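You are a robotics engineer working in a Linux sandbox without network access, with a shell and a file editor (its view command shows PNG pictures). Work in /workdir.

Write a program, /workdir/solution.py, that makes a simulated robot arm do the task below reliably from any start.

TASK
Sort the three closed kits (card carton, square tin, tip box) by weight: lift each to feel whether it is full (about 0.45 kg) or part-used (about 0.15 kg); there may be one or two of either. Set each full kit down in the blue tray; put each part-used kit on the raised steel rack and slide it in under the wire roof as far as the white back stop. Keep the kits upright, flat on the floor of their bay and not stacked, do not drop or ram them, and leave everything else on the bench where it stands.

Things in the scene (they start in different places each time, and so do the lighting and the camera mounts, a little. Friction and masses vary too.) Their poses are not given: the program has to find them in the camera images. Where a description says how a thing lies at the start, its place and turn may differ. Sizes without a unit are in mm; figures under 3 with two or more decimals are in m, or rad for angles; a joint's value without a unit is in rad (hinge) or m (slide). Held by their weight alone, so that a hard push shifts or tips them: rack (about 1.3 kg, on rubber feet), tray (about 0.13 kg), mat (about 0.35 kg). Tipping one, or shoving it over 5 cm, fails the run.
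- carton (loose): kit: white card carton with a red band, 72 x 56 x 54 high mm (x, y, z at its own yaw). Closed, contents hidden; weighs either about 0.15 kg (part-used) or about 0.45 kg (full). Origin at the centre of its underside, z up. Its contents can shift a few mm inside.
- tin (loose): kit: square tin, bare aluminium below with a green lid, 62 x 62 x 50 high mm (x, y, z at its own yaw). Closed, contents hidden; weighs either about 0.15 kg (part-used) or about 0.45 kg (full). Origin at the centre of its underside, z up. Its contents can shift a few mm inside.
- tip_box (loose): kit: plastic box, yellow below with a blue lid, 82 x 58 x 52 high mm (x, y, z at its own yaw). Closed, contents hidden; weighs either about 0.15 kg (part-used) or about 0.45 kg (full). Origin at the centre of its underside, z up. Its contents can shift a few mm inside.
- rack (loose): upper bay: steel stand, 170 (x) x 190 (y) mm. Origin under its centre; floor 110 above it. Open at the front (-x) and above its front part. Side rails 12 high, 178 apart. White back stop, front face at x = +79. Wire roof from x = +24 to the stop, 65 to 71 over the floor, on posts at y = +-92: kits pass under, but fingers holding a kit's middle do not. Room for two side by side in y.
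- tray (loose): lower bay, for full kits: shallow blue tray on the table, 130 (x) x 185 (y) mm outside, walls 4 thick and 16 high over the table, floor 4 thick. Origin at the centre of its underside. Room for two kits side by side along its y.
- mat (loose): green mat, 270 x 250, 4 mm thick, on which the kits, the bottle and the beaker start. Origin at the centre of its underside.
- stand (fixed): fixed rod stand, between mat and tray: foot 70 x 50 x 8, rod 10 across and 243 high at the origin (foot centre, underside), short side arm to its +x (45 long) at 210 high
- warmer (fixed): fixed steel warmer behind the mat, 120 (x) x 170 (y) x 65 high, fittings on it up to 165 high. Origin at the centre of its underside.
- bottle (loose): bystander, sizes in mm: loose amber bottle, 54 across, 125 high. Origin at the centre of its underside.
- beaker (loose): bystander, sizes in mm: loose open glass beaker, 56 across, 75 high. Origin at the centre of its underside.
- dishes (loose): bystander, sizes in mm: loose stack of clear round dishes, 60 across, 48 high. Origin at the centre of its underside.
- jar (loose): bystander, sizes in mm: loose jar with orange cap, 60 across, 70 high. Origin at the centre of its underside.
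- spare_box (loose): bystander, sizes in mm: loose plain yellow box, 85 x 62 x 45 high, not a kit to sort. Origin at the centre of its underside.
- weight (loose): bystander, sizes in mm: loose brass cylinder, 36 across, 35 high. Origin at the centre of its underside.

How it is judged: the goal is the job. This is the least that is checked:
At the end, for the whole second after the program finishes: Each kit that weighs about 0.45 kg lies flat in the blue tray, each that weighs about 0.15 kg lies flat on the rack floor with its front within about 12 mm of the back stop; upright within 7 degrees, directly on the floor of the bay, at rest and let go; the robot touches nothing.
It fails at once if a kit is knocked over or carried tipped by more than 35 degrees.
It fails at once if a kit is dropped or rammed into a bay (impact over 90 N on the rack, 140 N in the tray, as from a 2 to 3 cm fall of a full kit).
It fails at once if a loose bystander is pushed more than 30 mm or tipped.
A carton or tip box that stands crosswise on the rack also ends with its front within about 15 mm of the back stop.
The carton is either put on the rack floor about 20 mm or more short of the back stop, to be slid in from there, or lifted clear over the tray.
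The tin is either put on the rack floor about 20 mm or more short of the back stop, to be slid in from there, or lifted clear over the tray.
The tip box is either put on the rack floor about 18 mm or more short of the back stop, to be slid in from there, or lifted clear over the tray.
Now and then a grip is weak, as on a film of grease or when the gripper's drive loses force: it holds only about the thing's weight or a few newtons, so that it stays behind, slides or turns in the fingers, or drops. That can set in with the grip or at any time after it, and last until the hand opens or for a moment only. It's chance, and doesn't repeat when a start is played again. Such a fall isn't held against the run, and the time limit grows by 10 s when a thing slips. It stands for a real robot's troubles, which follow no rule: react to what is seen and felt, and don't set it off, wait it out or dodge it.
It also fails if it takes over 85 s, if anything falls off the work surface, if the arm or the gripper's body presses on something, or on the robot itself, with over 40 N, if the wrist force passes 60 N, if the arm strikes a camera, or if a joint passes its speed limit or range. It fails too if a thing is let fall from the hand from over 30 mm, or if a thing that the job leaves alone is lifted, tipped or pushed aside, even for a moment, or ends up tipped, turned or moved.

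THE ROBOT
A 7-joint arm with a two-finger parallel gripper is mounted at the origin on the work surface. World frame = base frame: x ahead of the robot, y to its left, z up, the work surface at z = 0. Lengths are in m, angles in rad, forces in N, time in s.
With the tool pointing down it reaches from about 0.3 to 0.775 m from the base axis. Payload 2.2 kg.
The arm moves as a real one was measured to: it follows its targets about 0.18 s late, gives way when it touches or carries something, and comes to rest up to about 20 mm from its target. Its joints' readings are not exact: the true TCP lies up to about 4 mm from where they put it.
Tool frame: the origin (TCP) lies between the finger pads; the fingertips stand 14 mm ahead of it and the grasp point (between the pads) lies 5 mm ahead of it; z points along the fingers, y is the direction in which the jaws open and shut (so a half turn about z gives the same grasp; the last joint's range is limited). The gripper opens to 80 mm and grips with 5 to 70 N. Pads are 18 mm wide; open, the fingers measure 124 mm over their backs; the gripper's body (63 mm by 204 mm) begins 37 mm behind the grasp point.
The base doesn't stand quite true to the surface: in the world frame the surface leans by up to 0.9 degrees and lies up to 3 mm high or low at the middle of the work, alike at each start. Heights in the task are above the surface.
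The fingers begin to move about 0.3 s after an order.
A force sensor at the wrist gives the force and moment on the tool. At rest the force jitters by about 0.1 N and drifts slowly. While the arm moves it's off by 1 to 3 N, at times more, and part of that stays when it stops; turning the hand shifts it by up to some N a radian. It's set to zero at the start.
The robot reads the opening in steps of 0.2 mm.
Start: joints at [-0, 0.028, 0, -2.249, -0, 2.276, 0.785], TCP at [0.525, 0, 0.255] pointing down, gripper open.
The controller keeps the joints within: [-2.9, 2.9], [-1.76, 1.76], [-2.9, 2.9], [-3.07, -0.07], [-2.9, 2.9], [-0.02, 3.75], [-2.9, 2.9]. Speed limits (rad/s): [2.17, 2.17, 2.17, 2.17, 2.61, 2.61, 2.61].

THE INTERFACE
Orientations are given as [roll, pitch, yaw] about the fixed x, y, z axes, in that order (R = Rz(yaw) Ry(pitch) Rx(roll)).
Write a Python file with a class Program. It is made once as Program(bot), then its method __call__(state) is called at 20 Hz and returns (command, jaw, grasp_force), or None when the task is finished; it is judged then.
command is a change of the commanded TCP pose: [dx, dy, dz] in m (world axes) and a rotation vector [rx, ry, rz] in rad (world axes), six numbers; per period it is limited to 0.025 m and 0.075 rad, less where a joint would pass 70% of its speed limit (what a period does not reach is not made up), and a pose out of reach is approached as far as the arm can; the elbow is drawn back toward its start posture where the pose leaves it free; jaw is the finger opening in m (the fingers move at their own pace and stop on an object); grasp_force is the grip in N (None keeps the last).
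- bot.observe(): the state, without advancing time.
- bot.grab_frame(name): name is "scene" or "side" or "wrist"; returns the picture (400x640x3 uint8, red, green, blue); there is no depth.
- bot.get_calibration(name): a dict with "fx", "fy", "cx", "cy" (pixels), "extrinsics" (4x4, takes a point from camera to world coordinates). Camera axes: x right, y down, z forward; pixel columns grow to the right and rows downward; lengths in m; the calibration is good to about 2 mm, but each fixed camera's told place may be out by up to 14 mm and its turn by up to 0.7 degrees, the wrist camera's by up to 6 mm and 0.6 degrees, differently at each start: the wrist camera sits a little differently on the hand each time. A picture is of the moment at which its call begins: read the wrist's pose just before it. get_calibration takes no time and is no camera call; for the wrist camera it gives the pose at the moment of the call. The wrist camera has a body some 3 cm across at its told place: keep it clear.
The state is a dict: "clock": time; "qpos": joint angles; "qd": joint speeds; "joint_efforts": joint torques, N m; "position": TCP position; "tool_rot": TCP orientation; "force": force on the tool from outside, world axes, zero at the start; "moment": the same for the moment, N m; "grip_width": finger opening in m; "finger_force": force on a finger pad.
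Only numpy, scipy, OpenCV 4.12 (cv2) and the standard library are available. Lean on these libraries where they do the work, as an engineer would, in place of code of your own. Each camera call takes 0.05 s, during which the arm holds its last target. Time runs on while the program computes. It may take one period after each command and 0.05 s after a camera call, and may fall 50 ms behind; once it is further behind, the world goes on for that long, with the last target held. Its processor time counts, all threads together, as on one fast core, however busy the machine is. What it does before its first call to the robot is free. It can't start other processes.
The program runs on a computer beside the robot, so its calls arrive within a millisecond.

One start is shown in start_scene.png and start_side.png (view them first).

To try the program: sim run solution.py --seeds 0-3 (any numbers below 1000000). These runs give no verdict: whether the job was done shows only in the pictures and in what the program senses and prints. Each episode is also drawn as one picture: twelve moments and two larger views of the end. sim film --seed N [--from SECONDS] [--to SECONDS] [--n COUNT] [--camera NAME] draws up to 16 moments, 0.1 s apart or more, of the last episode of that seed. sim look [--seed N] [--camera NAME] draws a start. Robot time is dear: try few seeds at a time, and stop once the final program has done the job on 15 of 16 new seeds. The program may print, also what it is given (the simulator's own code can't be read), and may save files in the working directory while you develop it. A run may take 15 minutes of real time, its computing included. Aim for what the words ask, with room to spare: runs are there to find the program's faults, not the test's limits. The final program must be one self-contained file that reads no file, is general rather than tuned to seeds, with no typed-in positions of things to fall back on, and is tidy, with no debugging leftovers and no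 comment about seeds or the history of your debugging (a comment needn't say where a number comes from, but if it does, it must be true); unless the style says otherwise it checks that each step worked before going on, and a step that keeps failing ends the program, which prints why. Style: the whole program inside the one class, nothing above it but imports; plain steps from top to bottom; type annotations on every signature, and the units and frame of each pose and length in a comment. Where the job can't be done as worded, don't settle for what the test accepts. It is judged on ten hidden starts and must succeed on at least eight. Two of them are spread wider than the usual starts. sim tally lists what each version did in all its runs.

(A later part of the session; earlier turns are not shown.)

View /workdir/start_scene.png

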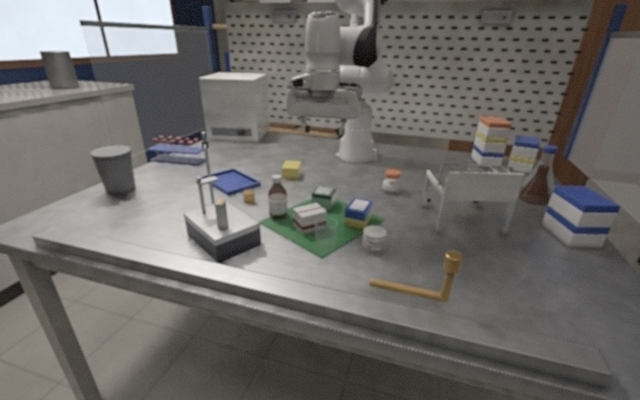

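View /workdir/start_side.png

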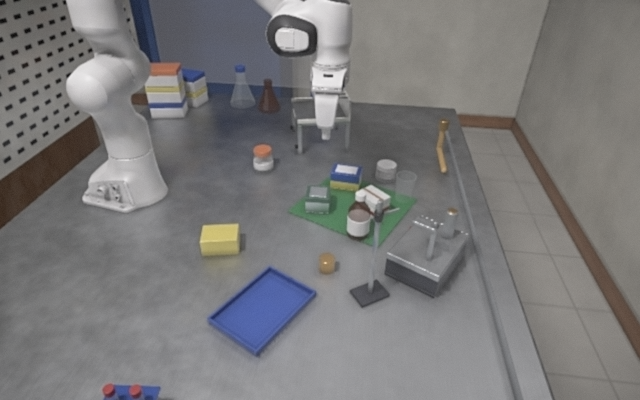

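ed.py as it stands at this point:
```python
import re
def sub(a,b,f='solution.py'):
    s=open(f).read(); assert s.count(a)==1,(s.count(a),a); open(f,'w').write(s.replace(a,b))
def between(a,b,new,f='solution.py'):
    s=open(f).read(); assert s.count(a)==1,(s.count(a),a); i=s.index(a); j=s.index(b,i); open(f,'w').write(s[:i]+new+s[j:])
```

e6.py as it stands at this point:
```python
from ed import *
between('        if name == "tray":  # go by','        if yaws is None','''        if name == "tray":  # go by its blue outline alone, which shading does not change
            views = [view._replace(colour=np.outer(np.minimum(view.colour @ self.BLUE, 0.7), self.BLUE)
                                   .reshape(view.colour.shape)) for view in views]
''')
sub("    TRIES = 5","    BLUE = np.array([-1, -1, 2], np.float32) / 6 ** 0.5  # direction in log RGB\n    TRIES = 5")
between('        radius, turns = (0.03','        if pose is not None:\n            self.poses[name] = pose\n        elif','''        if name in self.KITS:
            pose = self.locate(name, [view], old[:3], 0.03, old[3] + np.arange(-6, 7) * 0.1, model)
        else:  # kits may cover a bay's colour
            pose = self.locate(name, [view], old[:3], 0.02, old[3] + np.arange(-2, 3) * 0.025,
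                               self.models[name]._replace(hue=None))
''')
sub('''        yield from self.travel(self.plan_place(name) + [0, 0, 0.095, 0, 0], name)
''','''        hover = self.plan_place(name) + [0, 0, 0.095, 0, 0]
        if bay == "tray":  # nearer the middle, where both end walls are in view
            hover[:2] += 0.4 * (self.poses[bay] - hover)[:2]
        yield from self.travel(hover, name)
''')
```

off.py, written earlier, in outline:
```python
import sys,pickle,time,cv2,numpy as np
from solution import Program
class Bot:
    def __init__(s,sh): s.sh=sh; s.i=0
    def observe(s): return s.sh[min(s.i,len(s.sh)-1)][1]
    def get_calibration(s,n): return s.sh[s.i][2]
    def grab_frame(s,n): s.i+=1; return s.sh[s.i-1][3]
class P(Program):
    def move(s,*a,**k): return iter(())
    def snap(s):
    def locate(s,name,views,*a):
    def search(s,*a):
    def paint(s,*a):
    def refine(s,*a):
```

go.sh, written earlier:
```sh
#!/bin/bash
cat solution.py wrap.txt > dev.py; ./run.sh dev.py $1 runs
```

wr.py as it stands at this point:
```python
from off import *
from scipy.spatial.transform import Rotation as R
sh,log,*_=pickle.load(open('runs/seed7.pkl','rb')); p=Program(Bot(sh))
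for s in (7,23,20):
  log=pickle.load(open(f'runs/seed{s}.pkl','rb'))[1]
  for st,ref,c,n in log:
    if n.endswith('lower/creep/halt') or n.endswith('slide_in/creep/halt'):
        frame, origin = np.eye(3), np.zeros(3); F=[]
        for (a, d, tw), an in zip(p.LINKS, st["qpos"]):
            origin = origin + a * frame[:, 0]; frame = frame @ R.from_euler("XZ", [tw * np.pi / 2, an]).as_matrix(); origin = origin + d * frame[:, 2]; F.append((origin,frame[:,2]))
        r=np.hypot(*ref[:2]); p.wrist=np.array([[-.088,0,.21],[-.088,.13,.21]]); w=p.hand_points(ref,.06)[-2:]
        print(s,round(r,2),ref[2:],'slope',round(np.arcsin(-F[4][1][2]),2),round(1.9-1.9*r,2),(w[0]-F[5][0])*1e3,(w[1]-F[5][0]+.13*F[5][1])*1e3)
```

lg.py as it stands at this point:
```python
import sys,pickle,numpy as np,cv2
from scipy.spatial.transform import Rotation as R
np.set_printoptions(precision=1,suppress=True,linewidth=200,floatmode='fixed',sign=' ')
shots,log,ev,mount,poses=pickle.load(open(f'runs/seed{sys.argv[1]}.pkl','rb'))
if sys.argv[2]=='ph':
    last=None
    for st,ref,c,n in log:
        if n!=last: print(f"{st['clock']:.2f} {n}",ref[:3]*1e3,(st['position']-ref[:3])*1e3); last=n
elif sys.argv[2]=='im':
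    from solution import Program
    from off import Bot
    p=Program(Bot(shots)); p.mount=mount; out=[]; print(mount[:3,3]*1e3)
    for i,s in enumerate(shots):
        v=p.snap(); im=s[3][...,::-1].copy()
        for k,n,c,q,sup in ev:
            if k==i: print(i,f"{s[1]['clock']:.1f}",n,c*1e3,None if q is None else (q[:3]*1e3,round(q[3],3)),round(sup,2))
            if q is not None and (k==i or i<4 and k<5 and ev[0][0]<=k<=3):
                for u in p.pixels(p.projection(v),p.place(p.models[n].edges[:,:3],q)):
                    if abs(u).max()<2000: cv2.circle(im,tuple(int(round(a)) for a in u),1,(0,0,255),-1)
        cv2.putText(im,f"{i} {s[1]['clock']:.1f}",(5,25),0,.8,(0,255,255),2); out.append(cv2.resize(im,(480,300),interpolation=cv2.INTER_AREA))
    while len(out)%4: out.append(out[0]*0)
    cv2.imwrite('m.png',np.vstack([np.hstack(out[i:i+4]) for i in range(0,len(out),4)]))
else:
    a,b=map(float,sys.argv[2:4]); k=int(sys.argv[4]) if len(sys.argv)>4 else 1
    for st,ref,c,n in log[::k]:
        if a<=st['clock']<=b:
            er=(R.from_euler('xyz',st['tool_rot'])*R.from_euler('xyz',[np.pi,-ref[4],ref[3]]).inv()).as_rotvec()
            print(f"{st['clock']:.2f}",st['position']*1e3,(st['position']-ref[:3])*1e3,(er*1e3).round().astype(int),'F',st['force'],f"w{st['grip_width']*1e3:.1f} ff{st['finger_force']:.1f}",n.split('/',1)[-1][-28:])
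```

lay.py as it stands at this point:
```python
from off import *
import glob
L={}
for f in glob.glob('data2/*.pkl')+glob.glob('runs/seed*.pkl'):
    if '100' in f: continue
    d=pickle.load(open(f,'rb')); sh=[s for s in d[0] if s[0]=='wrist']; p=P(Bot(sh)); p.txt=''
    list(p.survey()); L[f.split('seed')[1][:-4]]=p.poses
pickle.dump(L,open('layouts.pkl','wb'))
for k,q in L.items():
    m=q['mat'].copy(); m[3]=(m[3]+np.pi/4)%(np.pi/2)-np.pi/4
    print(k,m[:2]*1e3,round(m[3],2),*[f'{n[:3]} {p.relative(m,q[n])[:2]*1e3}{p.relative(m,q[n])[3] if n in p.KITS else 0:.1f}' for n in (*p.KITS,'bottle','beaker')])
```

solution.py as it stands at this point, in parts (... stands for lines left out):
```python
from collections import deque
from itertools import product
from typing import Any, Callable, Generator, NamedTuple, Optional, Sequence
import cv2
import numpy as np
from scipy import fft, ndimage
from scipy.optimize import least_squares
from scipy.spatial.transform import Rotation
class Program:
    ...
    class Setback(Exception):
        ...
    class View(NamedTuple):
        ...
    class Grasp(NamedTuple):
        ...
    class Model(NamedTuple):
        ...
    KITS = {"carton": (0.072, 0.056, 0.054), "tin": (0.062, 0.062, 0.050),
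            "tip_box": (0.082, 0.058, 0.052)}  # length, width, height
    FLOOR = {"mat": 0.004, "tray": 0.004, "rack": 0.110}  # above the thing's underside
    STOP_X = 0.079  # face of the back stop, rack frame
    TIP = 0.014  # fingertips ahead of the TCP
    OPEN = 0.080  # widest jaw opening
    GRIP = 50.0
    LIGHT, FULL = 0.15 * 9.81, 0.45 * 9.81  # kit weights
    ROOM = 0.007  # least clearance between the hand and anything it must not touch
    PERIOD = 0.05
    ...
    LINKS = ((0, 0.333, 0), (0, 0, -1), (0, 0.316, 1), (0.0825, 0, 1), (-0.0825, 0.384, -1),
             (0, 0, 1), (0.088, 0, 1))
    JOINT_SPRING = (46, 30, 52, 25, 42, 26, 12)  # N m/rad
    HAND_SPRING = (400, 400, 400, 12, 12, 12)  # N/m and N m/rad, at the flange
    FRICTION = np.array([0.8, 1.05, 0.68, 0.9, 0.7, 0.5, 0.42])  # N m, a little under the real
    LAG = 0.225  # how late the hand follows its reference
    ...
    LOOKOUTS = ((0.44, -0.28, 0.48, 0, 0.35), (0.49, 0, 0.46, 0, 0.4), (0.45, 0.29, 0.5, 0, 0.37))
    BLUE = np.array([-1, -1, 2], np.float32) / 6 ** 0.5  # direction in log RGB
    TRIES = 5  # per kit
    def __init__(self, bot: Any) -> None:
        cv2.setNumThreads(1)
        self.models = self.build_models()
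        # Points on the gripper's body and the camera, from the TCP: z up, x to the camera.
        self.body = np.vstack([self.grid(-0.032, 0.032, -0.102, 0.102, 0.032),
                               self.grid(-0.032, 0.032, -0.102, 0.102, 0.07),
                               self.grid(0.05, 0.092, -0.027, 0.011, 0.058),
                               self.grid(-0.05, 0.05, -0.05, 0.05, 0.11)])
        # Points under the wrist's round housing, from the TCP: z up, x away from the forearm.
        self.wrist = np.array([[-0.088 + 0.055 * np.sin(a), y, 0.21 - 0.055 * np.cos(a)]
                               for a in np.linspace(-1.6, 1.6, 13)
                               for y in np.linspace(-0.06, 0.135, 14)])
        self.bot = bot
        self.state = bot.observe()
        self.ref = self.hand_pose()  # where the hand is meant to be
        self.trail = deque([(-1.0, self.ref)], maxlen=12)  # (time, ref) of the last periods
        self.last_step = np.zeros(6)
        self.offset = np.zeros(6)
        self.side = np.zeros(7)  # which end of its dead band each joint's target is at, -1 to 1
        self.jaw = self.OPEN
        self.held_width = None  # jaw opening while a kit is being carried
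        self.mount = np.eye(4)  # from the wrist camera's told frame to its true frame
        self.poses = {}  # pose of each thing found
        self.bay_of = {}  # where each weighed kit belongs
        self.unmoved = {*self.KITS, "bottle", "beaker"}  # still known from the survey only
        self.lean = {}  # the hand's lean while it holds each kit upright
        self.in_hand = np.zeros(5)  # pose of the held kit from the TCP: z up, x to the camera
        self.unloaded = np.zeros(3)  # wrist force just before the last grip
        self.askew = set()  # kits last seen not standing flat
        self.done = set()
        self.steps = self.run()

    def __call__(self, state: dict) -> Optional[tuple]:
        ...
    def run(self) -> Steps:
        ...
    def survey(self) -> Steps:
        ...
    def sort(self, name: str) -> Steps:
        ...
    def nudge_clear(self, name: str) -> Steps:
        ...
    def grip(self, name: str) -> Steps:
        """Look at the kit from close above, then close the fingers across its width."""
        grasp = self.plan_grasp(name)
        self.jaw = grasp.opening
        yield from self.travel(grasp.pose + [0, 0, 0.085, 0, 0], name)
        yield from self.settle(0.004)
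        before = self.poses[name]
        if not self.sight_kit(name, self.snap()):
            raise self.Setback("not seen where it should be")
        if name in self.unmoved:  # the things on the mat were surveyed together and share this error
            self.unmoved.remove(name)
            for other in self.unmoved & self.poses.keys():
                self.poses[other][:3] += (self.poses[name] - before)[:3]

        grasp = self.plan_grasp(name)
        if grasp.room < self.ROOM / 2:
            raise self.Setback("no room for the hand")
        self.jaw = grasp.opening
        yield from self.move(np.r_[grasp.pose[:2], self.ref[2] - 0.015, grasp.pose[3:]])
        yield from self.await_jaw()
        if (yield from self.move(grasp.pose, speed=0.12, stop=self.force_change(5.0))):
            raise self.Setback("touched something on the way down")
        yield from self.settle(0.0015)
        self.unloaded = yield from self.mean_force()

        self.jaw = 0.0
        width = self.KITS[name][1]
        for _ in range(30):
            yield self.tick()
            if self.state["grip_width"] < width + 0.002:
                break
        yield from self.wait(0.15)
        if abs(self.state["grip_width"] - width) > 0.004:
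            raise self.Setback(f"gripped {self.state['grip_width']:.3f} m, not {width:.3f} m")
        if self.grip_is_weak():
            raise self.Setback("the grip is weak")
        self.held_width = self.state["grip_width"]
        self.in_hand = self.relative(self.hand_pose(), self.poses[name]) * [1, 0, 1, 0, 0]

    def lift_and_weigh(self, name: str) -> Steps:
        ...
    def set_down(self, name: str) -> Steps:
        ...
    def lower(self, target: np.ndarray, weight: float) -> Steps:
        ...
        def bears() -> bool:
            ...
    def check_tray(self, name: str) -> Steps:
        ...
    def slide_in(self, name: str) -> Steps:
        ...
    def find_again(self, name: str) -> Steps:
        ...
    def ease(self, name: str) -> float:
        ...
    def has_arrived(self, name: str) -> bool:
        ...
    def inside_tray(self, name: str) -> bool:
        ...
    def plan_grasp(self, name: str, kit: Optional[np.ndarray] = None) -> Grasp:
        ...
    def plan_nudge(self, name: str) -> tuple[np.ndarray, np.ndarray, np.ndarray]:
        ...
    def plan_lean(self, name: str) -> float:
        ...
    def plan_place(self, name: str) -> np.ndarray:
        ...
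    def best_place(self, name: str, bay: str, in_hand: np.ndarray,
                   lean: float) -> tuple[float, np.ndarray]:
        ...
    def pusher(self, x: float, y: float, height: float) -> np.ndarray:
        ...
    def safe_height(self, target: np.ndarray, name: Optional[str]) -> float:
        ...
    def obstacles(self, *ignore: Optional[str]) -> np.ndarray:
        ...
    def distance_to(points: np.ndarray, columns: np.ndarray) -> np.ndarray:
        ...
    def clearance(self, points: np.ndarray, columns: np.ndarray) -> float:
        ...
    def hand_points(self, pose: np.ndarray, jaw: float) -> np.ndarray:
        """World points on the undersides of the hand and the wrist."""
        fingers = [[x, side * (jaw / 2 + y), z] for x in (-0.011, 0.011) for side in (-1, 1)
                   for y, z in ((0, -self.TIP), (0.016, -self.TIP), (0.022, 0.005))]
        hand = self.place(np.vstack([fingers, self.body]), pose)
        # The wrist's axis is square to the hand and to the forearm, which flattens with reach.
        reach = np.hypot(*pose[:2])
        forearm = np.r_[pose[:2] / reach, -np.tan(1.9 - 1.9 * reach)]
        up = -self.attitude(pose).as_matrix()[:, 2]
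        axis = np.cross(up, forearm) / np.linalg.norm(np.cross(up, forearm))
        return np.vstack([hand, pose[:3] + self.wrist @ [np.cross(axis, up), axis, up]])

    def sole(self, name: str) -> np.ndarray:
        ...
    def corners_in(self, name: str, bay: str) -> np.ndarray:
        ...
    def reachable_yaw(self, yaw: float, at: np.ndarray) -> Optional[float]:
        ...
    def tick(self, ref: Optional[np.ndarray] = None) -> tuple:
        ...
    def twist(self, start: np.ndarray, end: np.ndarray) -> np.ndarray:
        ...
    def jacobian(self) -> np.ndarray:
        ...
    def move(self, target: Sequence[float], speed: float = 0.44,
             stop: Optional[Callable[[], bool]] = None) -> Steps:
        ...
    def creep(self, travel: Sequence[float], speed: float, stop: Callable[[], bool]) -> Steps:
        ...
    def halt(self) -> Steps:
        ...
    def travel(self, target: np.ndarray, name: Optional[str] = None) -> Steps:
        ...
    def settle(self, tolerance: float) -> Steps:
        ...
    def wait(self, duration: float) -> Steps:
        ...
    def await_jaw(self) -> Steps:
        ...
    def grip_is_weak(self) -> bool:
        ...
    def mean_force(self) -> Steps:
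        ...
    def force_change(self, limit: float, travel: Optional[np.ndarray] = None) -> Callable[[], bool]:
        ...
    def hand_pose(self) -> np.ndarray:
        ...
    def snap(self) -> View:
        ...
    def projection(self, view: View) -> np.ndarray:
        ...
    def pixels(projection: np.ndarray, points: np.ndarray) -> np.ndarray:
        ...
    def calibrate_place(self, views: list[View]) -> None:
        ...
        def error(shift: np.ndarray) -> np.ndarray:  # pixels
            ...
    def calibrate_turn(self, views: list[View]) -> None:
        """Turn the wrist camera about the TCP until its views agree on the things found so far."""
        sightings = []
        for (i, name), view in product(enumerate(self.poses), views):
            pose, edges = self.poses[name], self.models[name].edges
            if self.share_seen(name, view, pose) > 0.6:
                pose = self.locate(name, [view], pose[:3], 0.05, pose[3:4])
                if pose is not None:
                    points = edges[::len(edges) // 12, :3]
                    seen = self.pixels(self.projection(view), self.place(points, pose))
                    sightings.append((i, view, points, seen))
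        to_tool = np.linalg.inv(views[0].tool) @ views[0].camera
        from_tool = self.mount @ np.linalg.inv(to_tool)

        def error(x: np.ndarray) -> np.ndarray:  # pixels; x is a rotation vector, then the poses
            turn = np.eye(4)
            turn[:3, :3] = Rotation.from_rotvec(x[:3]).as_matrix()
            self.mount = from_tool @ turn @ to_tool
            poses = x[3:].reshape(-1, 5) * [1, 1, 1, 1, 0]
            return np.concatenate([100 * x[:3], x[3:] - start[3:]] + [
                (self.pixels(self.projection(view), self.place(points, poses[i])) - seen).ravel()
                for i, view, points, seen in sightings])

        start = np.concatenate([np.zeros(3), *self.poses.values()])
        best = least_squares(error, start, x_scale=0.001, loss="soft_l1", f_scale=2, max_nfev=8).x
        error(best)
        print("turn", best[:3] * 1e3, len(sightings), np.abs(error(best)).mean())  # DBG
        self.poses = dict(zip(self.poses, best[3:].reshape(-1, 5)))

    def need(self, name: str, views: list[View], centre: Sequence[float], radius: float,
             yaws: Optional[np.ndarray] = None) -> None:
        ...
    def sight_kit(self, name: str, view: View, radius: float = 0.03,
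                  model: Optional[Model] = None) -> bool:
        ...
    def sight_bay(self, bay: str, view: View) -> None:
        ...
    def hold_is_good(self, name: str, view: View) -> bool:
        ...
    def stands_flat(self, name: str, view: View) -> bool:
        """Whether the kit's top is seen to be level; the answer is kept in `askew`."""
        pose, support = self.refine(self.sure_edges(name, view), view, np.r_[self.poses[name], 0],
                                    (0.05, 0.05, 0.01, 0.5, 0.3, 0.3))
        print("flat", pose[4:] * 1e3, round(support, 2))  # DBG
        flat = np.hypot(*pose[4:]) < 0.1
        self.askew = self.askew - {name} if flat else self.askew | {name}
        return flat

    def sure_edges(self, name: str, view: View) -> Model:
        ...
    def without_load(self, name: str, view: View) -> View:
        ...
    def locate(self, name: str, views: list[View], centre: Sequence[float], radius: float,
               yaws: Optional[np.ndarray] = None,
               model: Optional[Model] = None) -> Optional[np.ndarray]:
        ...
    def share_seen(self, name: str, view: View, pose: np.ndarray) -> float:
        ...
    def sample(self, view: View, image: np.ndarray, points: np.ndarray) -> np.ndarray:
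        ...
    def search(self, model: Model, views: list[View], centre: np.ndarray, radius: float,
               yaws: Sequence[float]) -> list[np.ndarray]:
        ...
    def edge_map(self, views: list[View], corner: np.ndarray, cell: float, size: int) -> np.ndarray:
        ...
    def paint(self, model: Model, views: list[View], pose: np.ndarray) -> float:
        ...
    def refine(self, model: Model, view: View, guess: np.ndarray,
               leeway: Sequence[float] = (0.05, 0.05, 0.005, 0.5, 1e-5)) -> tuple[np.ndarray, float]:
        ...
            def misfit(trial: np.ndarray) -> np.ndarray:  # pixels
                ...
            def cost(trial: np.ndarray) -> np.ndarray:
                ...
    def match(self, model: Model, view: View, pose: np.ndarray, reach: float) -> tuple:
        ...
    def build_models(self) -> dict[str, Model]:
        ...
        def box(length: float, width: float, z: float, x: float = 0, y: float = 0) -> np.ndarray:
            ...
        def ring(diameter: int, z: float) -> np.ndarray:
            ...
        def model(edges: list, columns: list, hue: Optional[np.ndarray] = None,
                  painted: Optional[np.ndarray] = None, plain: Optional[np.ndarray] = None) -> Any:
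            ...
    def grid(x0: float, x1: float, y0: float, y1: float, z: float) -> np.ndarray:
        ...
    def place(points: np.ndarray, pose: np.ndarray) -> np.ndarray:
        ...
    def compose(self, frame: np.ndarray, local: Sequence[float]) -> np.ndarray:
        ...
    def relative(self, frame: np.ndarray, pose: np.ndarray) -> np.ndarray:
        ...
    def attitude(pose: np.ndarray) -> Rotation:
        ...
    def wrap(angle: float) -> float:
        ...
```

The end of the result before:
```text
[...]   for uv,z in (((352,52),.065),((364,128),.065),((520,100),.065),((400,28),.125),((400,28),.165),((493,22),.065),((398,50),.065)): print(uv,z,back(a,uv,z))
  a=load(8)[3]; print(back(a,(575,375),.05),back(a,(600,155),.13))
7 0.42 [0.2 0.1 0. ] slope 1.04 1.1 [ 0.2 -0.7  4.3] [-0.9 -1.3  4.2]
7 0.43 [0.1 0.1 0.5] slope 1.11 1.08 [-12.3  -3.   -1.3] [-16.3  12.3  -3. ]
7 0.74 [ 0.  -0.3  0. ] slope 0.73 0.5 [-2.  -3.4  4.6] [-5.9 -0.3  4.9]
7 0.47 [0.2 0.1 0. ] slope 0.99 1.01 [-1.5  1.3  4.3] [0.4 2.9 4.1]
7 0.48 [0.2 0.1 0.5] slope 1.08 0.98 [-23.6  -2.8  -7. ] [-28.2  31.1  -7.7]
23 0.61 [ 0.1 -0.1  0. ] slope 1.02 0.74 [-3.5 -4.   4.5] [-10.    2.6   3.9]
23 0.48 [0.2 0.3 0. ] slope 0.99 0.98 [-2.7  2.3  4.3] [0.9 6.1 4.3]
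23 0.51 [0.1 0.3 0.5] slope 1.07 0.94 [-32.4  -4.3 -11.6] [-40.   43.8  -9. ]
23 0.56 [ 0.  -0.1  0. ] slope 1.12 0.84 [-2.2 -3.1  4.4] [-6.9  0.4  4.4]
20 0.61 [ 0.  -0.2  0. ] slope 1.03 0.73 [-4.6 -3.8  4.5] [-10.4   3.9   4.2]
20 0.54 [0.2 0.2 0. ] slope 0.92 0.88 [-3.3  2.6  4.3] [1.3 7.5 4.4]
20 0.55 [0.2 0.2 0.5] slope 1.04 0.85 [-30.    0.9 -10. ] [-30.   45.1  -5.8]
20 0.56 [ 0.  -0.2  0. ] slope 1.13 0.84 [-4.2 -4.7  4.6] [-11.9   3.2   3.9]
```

```bash
cd /workdir && python3 - <<'E'
from ed import *
sub("-np.tan(1.9 - 1.9 * reach)","-np.tan(min(1.05, 2.6 - 2.5 * reach))")
sub("0.21 - 0.055 * np.cos(a)","0.206 - 0.055 * np.cos(a)")
E
sed -i 's/\.21\]/.206]/g' wr.py; OMP_NUM_THREADS=1 python3 wr.py; ./go.sh 22,7
```

```text
7 0.42 [0.2 0.1 0. ] slope 1.04 1.1 [ 0.2 -0.7  0.3] [-0.9 -1.3  0.2]
7 0.43 [0.1 0.1 0.5] slope 1.11 1.08 [-22.2  -4.6 -11. ] [-29.2  30.3 -12.8]
7 0.74 [ 0.  -0.3  0. ] slope 0.73 0.5 [-2.  -3.4  0.6] [-5.9 -0.3  0.9]
7 0.47 [0.2 0.1 0. ] slope 0.99 1.01 [-1.5  1.3  0.3] [0.4 2.9 0.1]
7 0.48 [0.2 0.1 0.5] slope 1.08 0.98 [-4.5 -0.5 -1.5] [-5.5  4.7 -2.4]
23 0.61 [ 0.1 -0.1  0. ] slope 1.02 0.74 [-3.5 -4.   0.5] [-10.    2.6  -0.1]
23 0.48 [0.2 0.3 0. ] slope 0.99 0.98 [-2.7  2.3  0.3] [0.9 6.1 0.3]
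23 0.51 [0.1 0.3 0.5] slope 1.07 0.94 [-2.2 -0.2 -0.4] [-2.3  1.1 -1.2]
23 0.56 [ 0.  -0.1  0. ] slope 1.12 0.84 [-2.2 -3.1  0.4] [-6.9  0.4  0.4]
20 0.61 [ 0.  -0.2  0. ] slope 1.03 0.73 [-4.6 -3.8  0.5] [-10.4   3.9   0.2]
20 0.54 [0.2 0.2 0. ] slope 0.92 0.88 [-3.3  2.6  0.3] [1.3 7.5 0.4]
20 0.55 [0.2 0.2 0.5] slope 1.04 0.85 [10.9  2.9  6.4] [ 16.1 -17.4   5.8]
20 0.56 [ 0.  -0.2  0. ] slope 1.13 0.84 [-4.2 -4.7  0.6] [-11.9   3.2  -0.1]
seed 22: ran (59.78 s, 2.02 s of it while the program computed)
  peaks (forces smoothed over 0.04 s; joint_speed as a share of its limit): {'wrist_N': 7.3, 'joint_speed': 0.69}
    turn [-9.19  3.53  6.32] 12 0.6463580779375979
    lean carton 20 16
    lean tin 21 15
    lean tip_box 17 10
    tin: weighs 1.24 N
    hold [ 0.92  0.87  0.27  5.73 -9.94] 1.0
    place room 0.1157
    hold [  2.26   0.34   3.88   2.13 -37.06] 1.0
    place room 0.1128
    touch [ 0.38 -0.75  1.51  0.    0.  ]
    hit True -2.7760413592721056
    gap -0.0079 [ 56.37 -47.2  109.68  14.53   0.  ]
    tin: in the rack at 21.4 s
    lean carton 20 16
    lean tip_box 17 10
    carton: weighs 4.33 N
    hold [ -0.67  -0.03  -2.02   6.43 -10.72] 1.0
    place room 0.0198
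    hold [-0.74  0.06 -2.17  8.38 -9.89] 1.0
    place room 0.0143
    touch [0.34 0.   2.8  0.   0.  ]
    flat [  4.38 -23.05] 1.0
    tray [49.91 78.41]
    carton: in the tray at 34.2 s
    lean tip_box -4 16
    tip_box: weighs 5.20 N
    hold [-1.39  0.38  3.72  6.67 -0.99] 1.0
    place room 0.0158
    hold [-0.3   1.16  3.46 -6.3  -3.27] 1.0
    place room 0.0151
    touch [0.11 1.03 3.18 0.   0.  ]
    flat [ 2.37 97.91] 1.0
    tray [32.04 80.02]
    tip_box: in the tray at 58.4 s
seed 7: ran (67.44 s, 2.14 s of it while the program computed)
  peaks (forces smoothed over 0.04 s; joint_speed as a share of its limit): {'wrist_N': 6.98, 'joint_speed': 0.72}
    turn [-11.34  -4.85   4.04] 16 0.6989310232137771
    lean carton 20 32
    lean tin 17 33
    lean tip_box 19 32
    tip_box: put back: poorly held, or its weight unclear
    flat [ 28.36 -16.36] 1.0
    lean carton 20 32
    lean tin 17 33
    lean tip_box 19 32
    tip_box: weighs 1.55 N
    hold [ 0.22  0.02  0.59  8.51 -3.55] 1.0
    place room 0.0932
    hold [0.22 0.11 0.19 5.86 4.31] 1.0
    place room 0.1672
    touch [-1.04 -0.18  4.5   0.    0.  ]
    hit True 1.5021012789208583
    gap 0.0024 [ 35.95  44.58 115.85  11.02  -0.  ]
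    tip_box: in the rack at 27.0 s
    lean carton 20 32
    lean tin 17 33
    tin: put back: poorly held, or its weight unclear
    flat [-45.42   8.15] 1.0
    lean carton 20 32
    lean tin 17 33
    tin: weighs 4.30 N
    hold [ -2.08   1.5    1.58   9.85 -13.56] 1.0
    place room 0.0177
    hold [  2.28  -0.69   1.5    7.13 -14.27] 1.0
    place room 0.0192
    touch [ 0.72  0.24 -0.84  0.    0.  ]
    flat [ 20.9  -28.48] 1.0
    tray [42.98 77.81]
    tin: in the tray at 49.4 s
    lean carton -7 10
    carton: weighs 1.98 N
    hold [ 1.28  1.57 -1.46  5.91 -7.69] 1.0
    place room 0.0149
    hold [ 1.91  0.24 -1.61  2.54 -4.17] 1.0
    place room 0.0149
    touch [-1.23 -1.96  5.5   0.    0.  ]
    hit True -1.1184882213674283
    gap 0.0006 [ 42.85 -48.74 113.06  16.73   0.  ]
    carton: in the rack at 66.1 s
2 run
```

```bash
cd /workdir && export OMP_NUM_THREADS=1; sed -i 's/or i<4 and k<5 and ev\[0\]\[0\]<=k<=3/or i<4 and k<5 and n not in (*Program.KITS,"mat")/' lg.py; python3 lg.py 22 im | tail -14; python3 lg.py 7 ph | grep -B3 -A3 "^\(9\|10\|11\|3[0-9]\)\..*lift" | cut -c1-100 | head -50; python3 - <<'E'
import pickle
log=pickle.load(open('runs/seed7.pkl','rb'))[1]
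print([(round(st['clock'],2),round(st['finger_force'],1)) for st,ref,c,n in log if 'lift' in n and st['finger_force']<45][::4])
E
cp pics/$(ls -t pics | grep _22.png | head -1) a.png
```

View /workdir/m.png

View /workdir/a.png

```text
3 4.1 spare_box [496.1 -86.3   0.0] (array([ 321.0, -249.6,   -0.5]), np.float64(-0.034)) 1.0
3 4.1 warmer [736.1 -86.3   0.0] (array([ 765.2, -130.7,   -2.8]), np.float64(-0.376)) 0.99
4 8.0 tin [439.0  -8.5   3.3] (array([439.2,  -8.4,   6.0]), np.float64(1.204)) 1.0
6 13.6 rack [ 510.5  307.5    2.6] (array([ 504.7,  307.1,    3.5]), np.float64(0.403)) 0.93
7 21.4 rack [ 504.7  307.1    3.5] (array([ 502.5,  312.6,    4.5]), np.float64(0.409)) 0.81
7 21.4 tin [ 569.0  285.9  113.5] (array([ 573.0,  291.7,  114.2]), np.float64(0.424)) 0.81
8 23.5 carton [ 411.8 -136.7   16.2] (array([ 413.5, -132.3,    8.1]), np.float64(0.088)) 1.0
10 30.2 tray [ 527.2 -431.5    3.4] (array([ 535.9, -430.4,   -1.1]), np.float64(-0.131)) 1.0
11 34.2 tray [ 535.9 -430.4   -1.1] (array([ 535.5, -431.4,   -1.6]), np.float64(-0.135)) 0.89
11 34.2 carton [ 515.0 -477.0    5.7] (array([ 515.0, -479.3,    7.5]), np.float64(-0.131)) 1.0
12 47.4 tip_box [ 635.1 -119.1   -2.2] (array([ 637.8, -124.4,    4.1]), np.float64(-0.193)) 0.94
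14 54.5 tray [ 535.5 -431.4   -1.6] (array([ 531.0, -432.8,   -2.3]), np.float64(-0.139)) 1.0
15 58.4 tray [ 531.0 -432.8   -2.3] (array([ 529.7, -433.4,   -1.3]), np.float64(-0.133)) 1.0
15 58.4 tip_box [ 536.2 -396.1    4.9] (array([ 532.0, -394.5,    2.7]), np.float64(1.433)) 0.97
9.13 sort/grip/mean_force [ 440.8   30.8   48.8] [ 0.2  0.5  0.6]
9.38 sort/grip [ 440.8   30.8   48.8] [ 0.4  0.3 -0.8]
9.93 sort/grip/wait [ 440.8   30.8   48.8] [ 0.5  0.2 -0.8]
10.08 sort/lift_and_weigh/move [ 440.8   30.8   49.6] [ 0.5  0.3 -1.5]
10.18 sort/lift_and_weigh/move/halt [ 441.4   31.0   48.3] [ 0.0  0.0  0.0]
10.23 sort/lift_and_weigh/move [ 441.1   30.9   48.6] [ 0.6  0.1  0.4]
10.33 sort/lift_and_weigh/wait [ 440.8   30.8   48.8] [ 1.2  0.2  2.7]
10.53 find_again/await_jaw [ 440.8   30.8   48.8] [-0.0  0.1  2.7]
11.03 find_again/move [ 440.8   30.8   51.0] [-0.8  0.1 -3.0]
12.08 find_again/wait [ 440.8   30.9  250.0] [  1.0   1.4 -23.1]
--
32.58 sort/grip/mean_force [ 583.9    9.0   46.7] [-1.2  0.4  0.7]
32.83 sort/grip [ 583.9    9.0   46.7] [-0.9 -0.0  0.4]
33.38 sort/grip/wait [ 583.9    9.0   46.7] [ 0.5 -0.7 -0.6]
33.53 sort/lift_and_weigh/move [ 583.9    9.0   47.5] [ 0.4 -0.4 -1.4]
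33.58 sort/lift_and_weigh/move/halt [ 584.3    8.6   46.1] [ 0.0  0.0  0.0]
33.63 sort/lift_and_weigh/move [ 584.1    8.8   46.4] [ 0.2 -0.1 -0.4]
33.73 sort/lift_and_weigh/wait [ 583.9    9.0   46.7] [ 0.4 -0.3 -0.7]
33.93 find_again/await_jaw [ 583.9    9.0   46.7] [ 0.3 -0.3 -0.2]
34.43 find_again/move [ 583.9    9.0   48.8] [-0.4  1.5 -1.3]
35.48 find_again/wait [ 584.2    8.7  250.0] [ -0.2   1.4 -19.6]
--
37.93 sort/grip/mean_force [ 582.6    7.3   46.5] [-0.1  0.2  1.3]
38.18 sort/grip [ 582.6    7.3   46.5] [ 0.6 -0.1  0.2]
38.73 sort/grip/wait [ 582.6    7.3   46.5] [ 0.8  0.5  0.2]
38.88 sort/lift_and_weigh/move [ 582.6    7.3   47.3] [ 0.8  0.5 -0.5]
39.48 sort/lift_and_weigh/wait [ 582.6    7.3   86.5] [  1.1   0.2 -14.3]
39.88 sort/lift_and_weigh/mean_force [ 582.6    7.3   86.5] [-1.9  0.0 -0.9]
40.13 sort/set_down/travel/move [ 582.6    7.3   89.1] [-2.0  0.0 -3.6]
45.03 sort/set_down/settle/wait [ 597.1 -396.1  143.4] [-0.4  2.0  9.7]
45.18 sort/set_down/move [ 597.1 -396.8  142.3] [-1.5  1.2 -0.2]
[(10.18, 8.9), (10.38, 1.3), (33.63, 4.9), (33.83, 4.5)]
```

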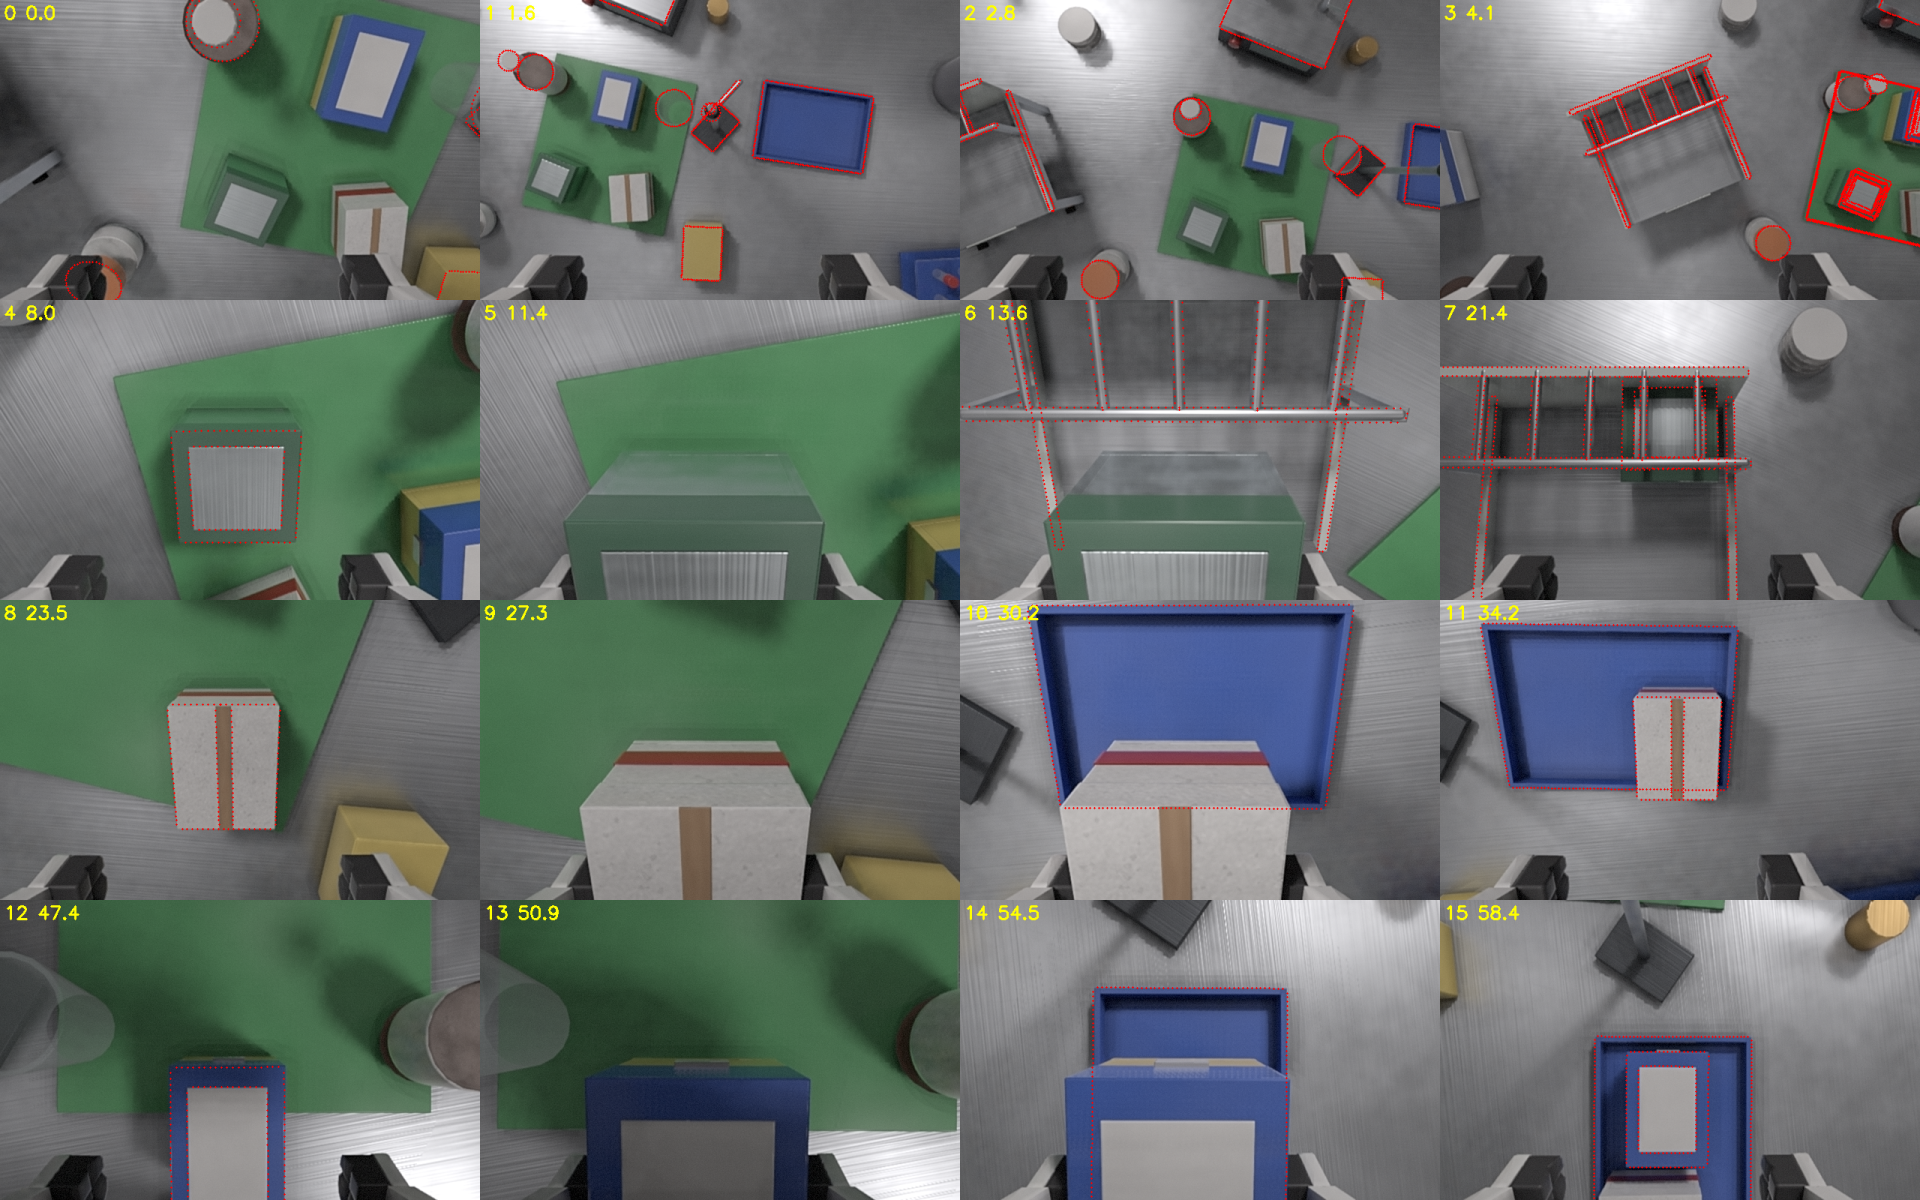

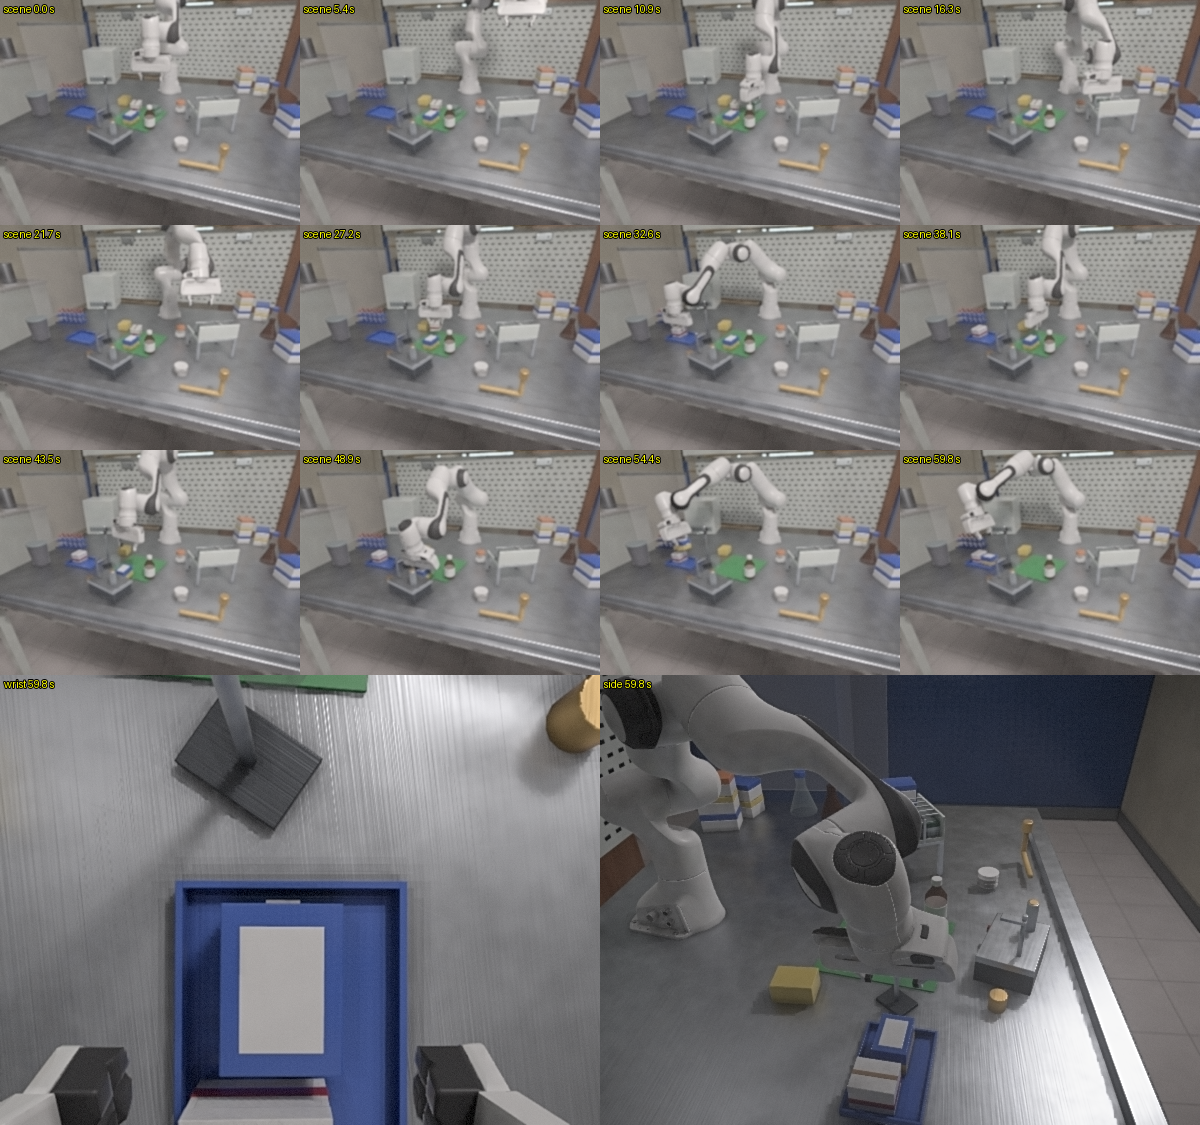

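```bash
cd /workdir && cat > e6.py <<'E'
from ed import *
sub("flat = np.hypot(*pose[4:]) < 0.1","flat = np.hypot(*pose[4:]) < 0.13")
sub('''        yield from self.travel(grasp.pose + [0, 0, 0.085, 0, 0], name)''','''        lean = self.lean[name]
        yield from self.travel(self.compose(grasp.pose, [-0.085 * lean, 0, 0.085, 0, lean]), name)''')
sub("self.poses[other][:3] += (self.poses[name] - before)[:3]","self.poses[other][:2] += (self.poses[name] - before)[:2]")
E
python3 e6.py; cat > va.py <<'E'
from off import *
import glob,io,contextlib,importlib
src=open('solution.py').read()
def variant(z,sure):
    s=src
    if z:
        s=s.replace("poses = x[3:].reshape(-1, 5) * [1, 1, 1, 1, 0]","poses = x[3:].reshape(-1, 5) * [1, 1, 0, 1, 0]+Z").replace("        sightings = []\n",f"        sightings = []\n        Z=np.array([[0,0,0.004*(n in self.KITS)+{z-1}*.001,0,0] for n in self.poses])\n        for n,q in zip(self.poses,Z): self.poses[n][2]=q[2]\n").replace("best[3:].reshape(-1, 5)))","best[3:].reshape(-1, 5)*[1,1,0,1,0]+Z))")
    if sure: s=s.replace("0.05, pose[3:4])","0.05, pose[3:4], self.sure_edges(name,view) if name in self.KITS else None)")
    g={}; exec(s,g); B=g['Program']
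    class Q(B):
        def move(s,*a,**k): return iter(())
        wait=move
        def snap(s):
            v=B.snap(s) if s.bot.i<s.n else s.V[3]; s.V=getattr(s,'V',[])+[v]; return v
    return B,Q
B,Q=variant(int(sys.argv[1]),int(sys.argv[2])); E=[];D=[];Bq=[]
for f in sorted(glob.glob('runs/seed*.pkl')):
    if '100' in f: continue
    d=pickle.load(open(f,'rb')); sh=d[0]; p=Q(Bot(sh)); p.n=1+max(k for k,n,*_ in d[2] if n=='mat')
    with contextlib.redirect_stdout(io.StringIO()): list(p.survey())
    S=dict(p.poses); seen=set(); e=[]
    for k,n,c,q,s in d[2]:
        if k<p.n or n in seen or q is None: continue
        seen.add(n)
        if np.linalg.norm(q[:2]-S[n][:2])>.016: continue
        p.bot.i=k; p.state=sh[k][1]; v=B.snap(p)
        if n in p.KITS: p.sight_kit(n,v); e.append((p.poses[n]-S[n])[:3]*1e3)
        else:
            name=min(p.KITS,key=lambda n:abs(p.KITS[n][1]-p.state['grip_width'])); p.in_hand=np.array([0,0,-(p.KITS[name][2]-.01),0,0]); p.sight_bay(n,p.without_load(name,v)); Bq.append([n=='rack',*(p.poses[n]-S[n])[:3]*1e3])
    E+=e; D+=[b-a for a,b in zip(e,e[1:])]
E=np.array(E);D=np.array(D);Bq=np.array(Bq)
print(sys.argv[1:],len(E),'kit mean',E.mean(0),'sd',E.std(0),'max',abs(E).max(0),'| after shift rms',np.sqrt((D**2).mean(0)),abs(D).max(0),'| rack',Bq[Bq[:,0]>0,1:].mean(0),Bq[Bq[:,0]>0,1:].std(0),'tray',Bq[Bq[:,0]==0,1:].mean(0),Bq[Bq[:,0]==0,1:].std(0))
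E
export OMP_NUM_THREADS=1; nproc; for a in "0 0" "0 1" "1 0" "1 1" "3 1"; do python3 va.py $a & done; wait
```

```text
1
['0', '0'] 34 kit mean [0.8 2.  2.9] sd [1.4 1.1 1.9] max [4.3 6.6 5. ] | after shift rms [2.1 2.  2.5] [4.2 4.6 7.5] | rack [-4.3 -0.8 -0.4] [0.8 1.4 1.6] tray [ 7.7  1.3 -2.4] [1.6 1.2 2.5]
['0', '1'] 34 kit mean [0.9 2.  2.7] sd [1.5 1.1 1.6] max [4.1 6.7 4.9] | after shift rms [2.2 2.  2.2] [4.2 4.7 4.7] | rack [-4.3 -0.8 -0.5] [0.8 1.5 1.6] tray [ 7.8  1.2 -2.2] [1.6 1.2 2.4]
['1', '1'] 34 kit mean [1.5 1.8 3.4] sd [1.4 1.1 1.6] max [4.4 6.4 6.1] | after shift rms [2.1 1.9 2.4] [4.2 5.  4.5] | rack [-5.3 -2.3  1.1] [1.8 2.3 1.3] tray [ 8.3  1.2 -2.3] [1.6 1.2 2.4]
['3', '1'] 34 kit mean [0.3 2.  1.4] sd [1.4 1.1 1.6] max [3.4 6.7 4.2] | after shift rms [2.2 1.8 2.4] [4.6 4.8 4.4] | rack [-5.4 -2.   1.1] [1.7 1.9 1.3] tray [ 7.2  1.2 -2.3] [1.6 1.2 2.4]
['1', '0'] 34 kit mean [1.  1.8 3.4] sd [1.3 1.  1.6] max [4.  6.2 6.1] | after shift rms [2.  1.8 2.4] [3.8 4.7 4.4] | rack [-5.8 -2.   0.6] [1.7 2.5 1.3] tray [ 7.8  1.2 -2.3] [1.6 1.2 2.5]
```

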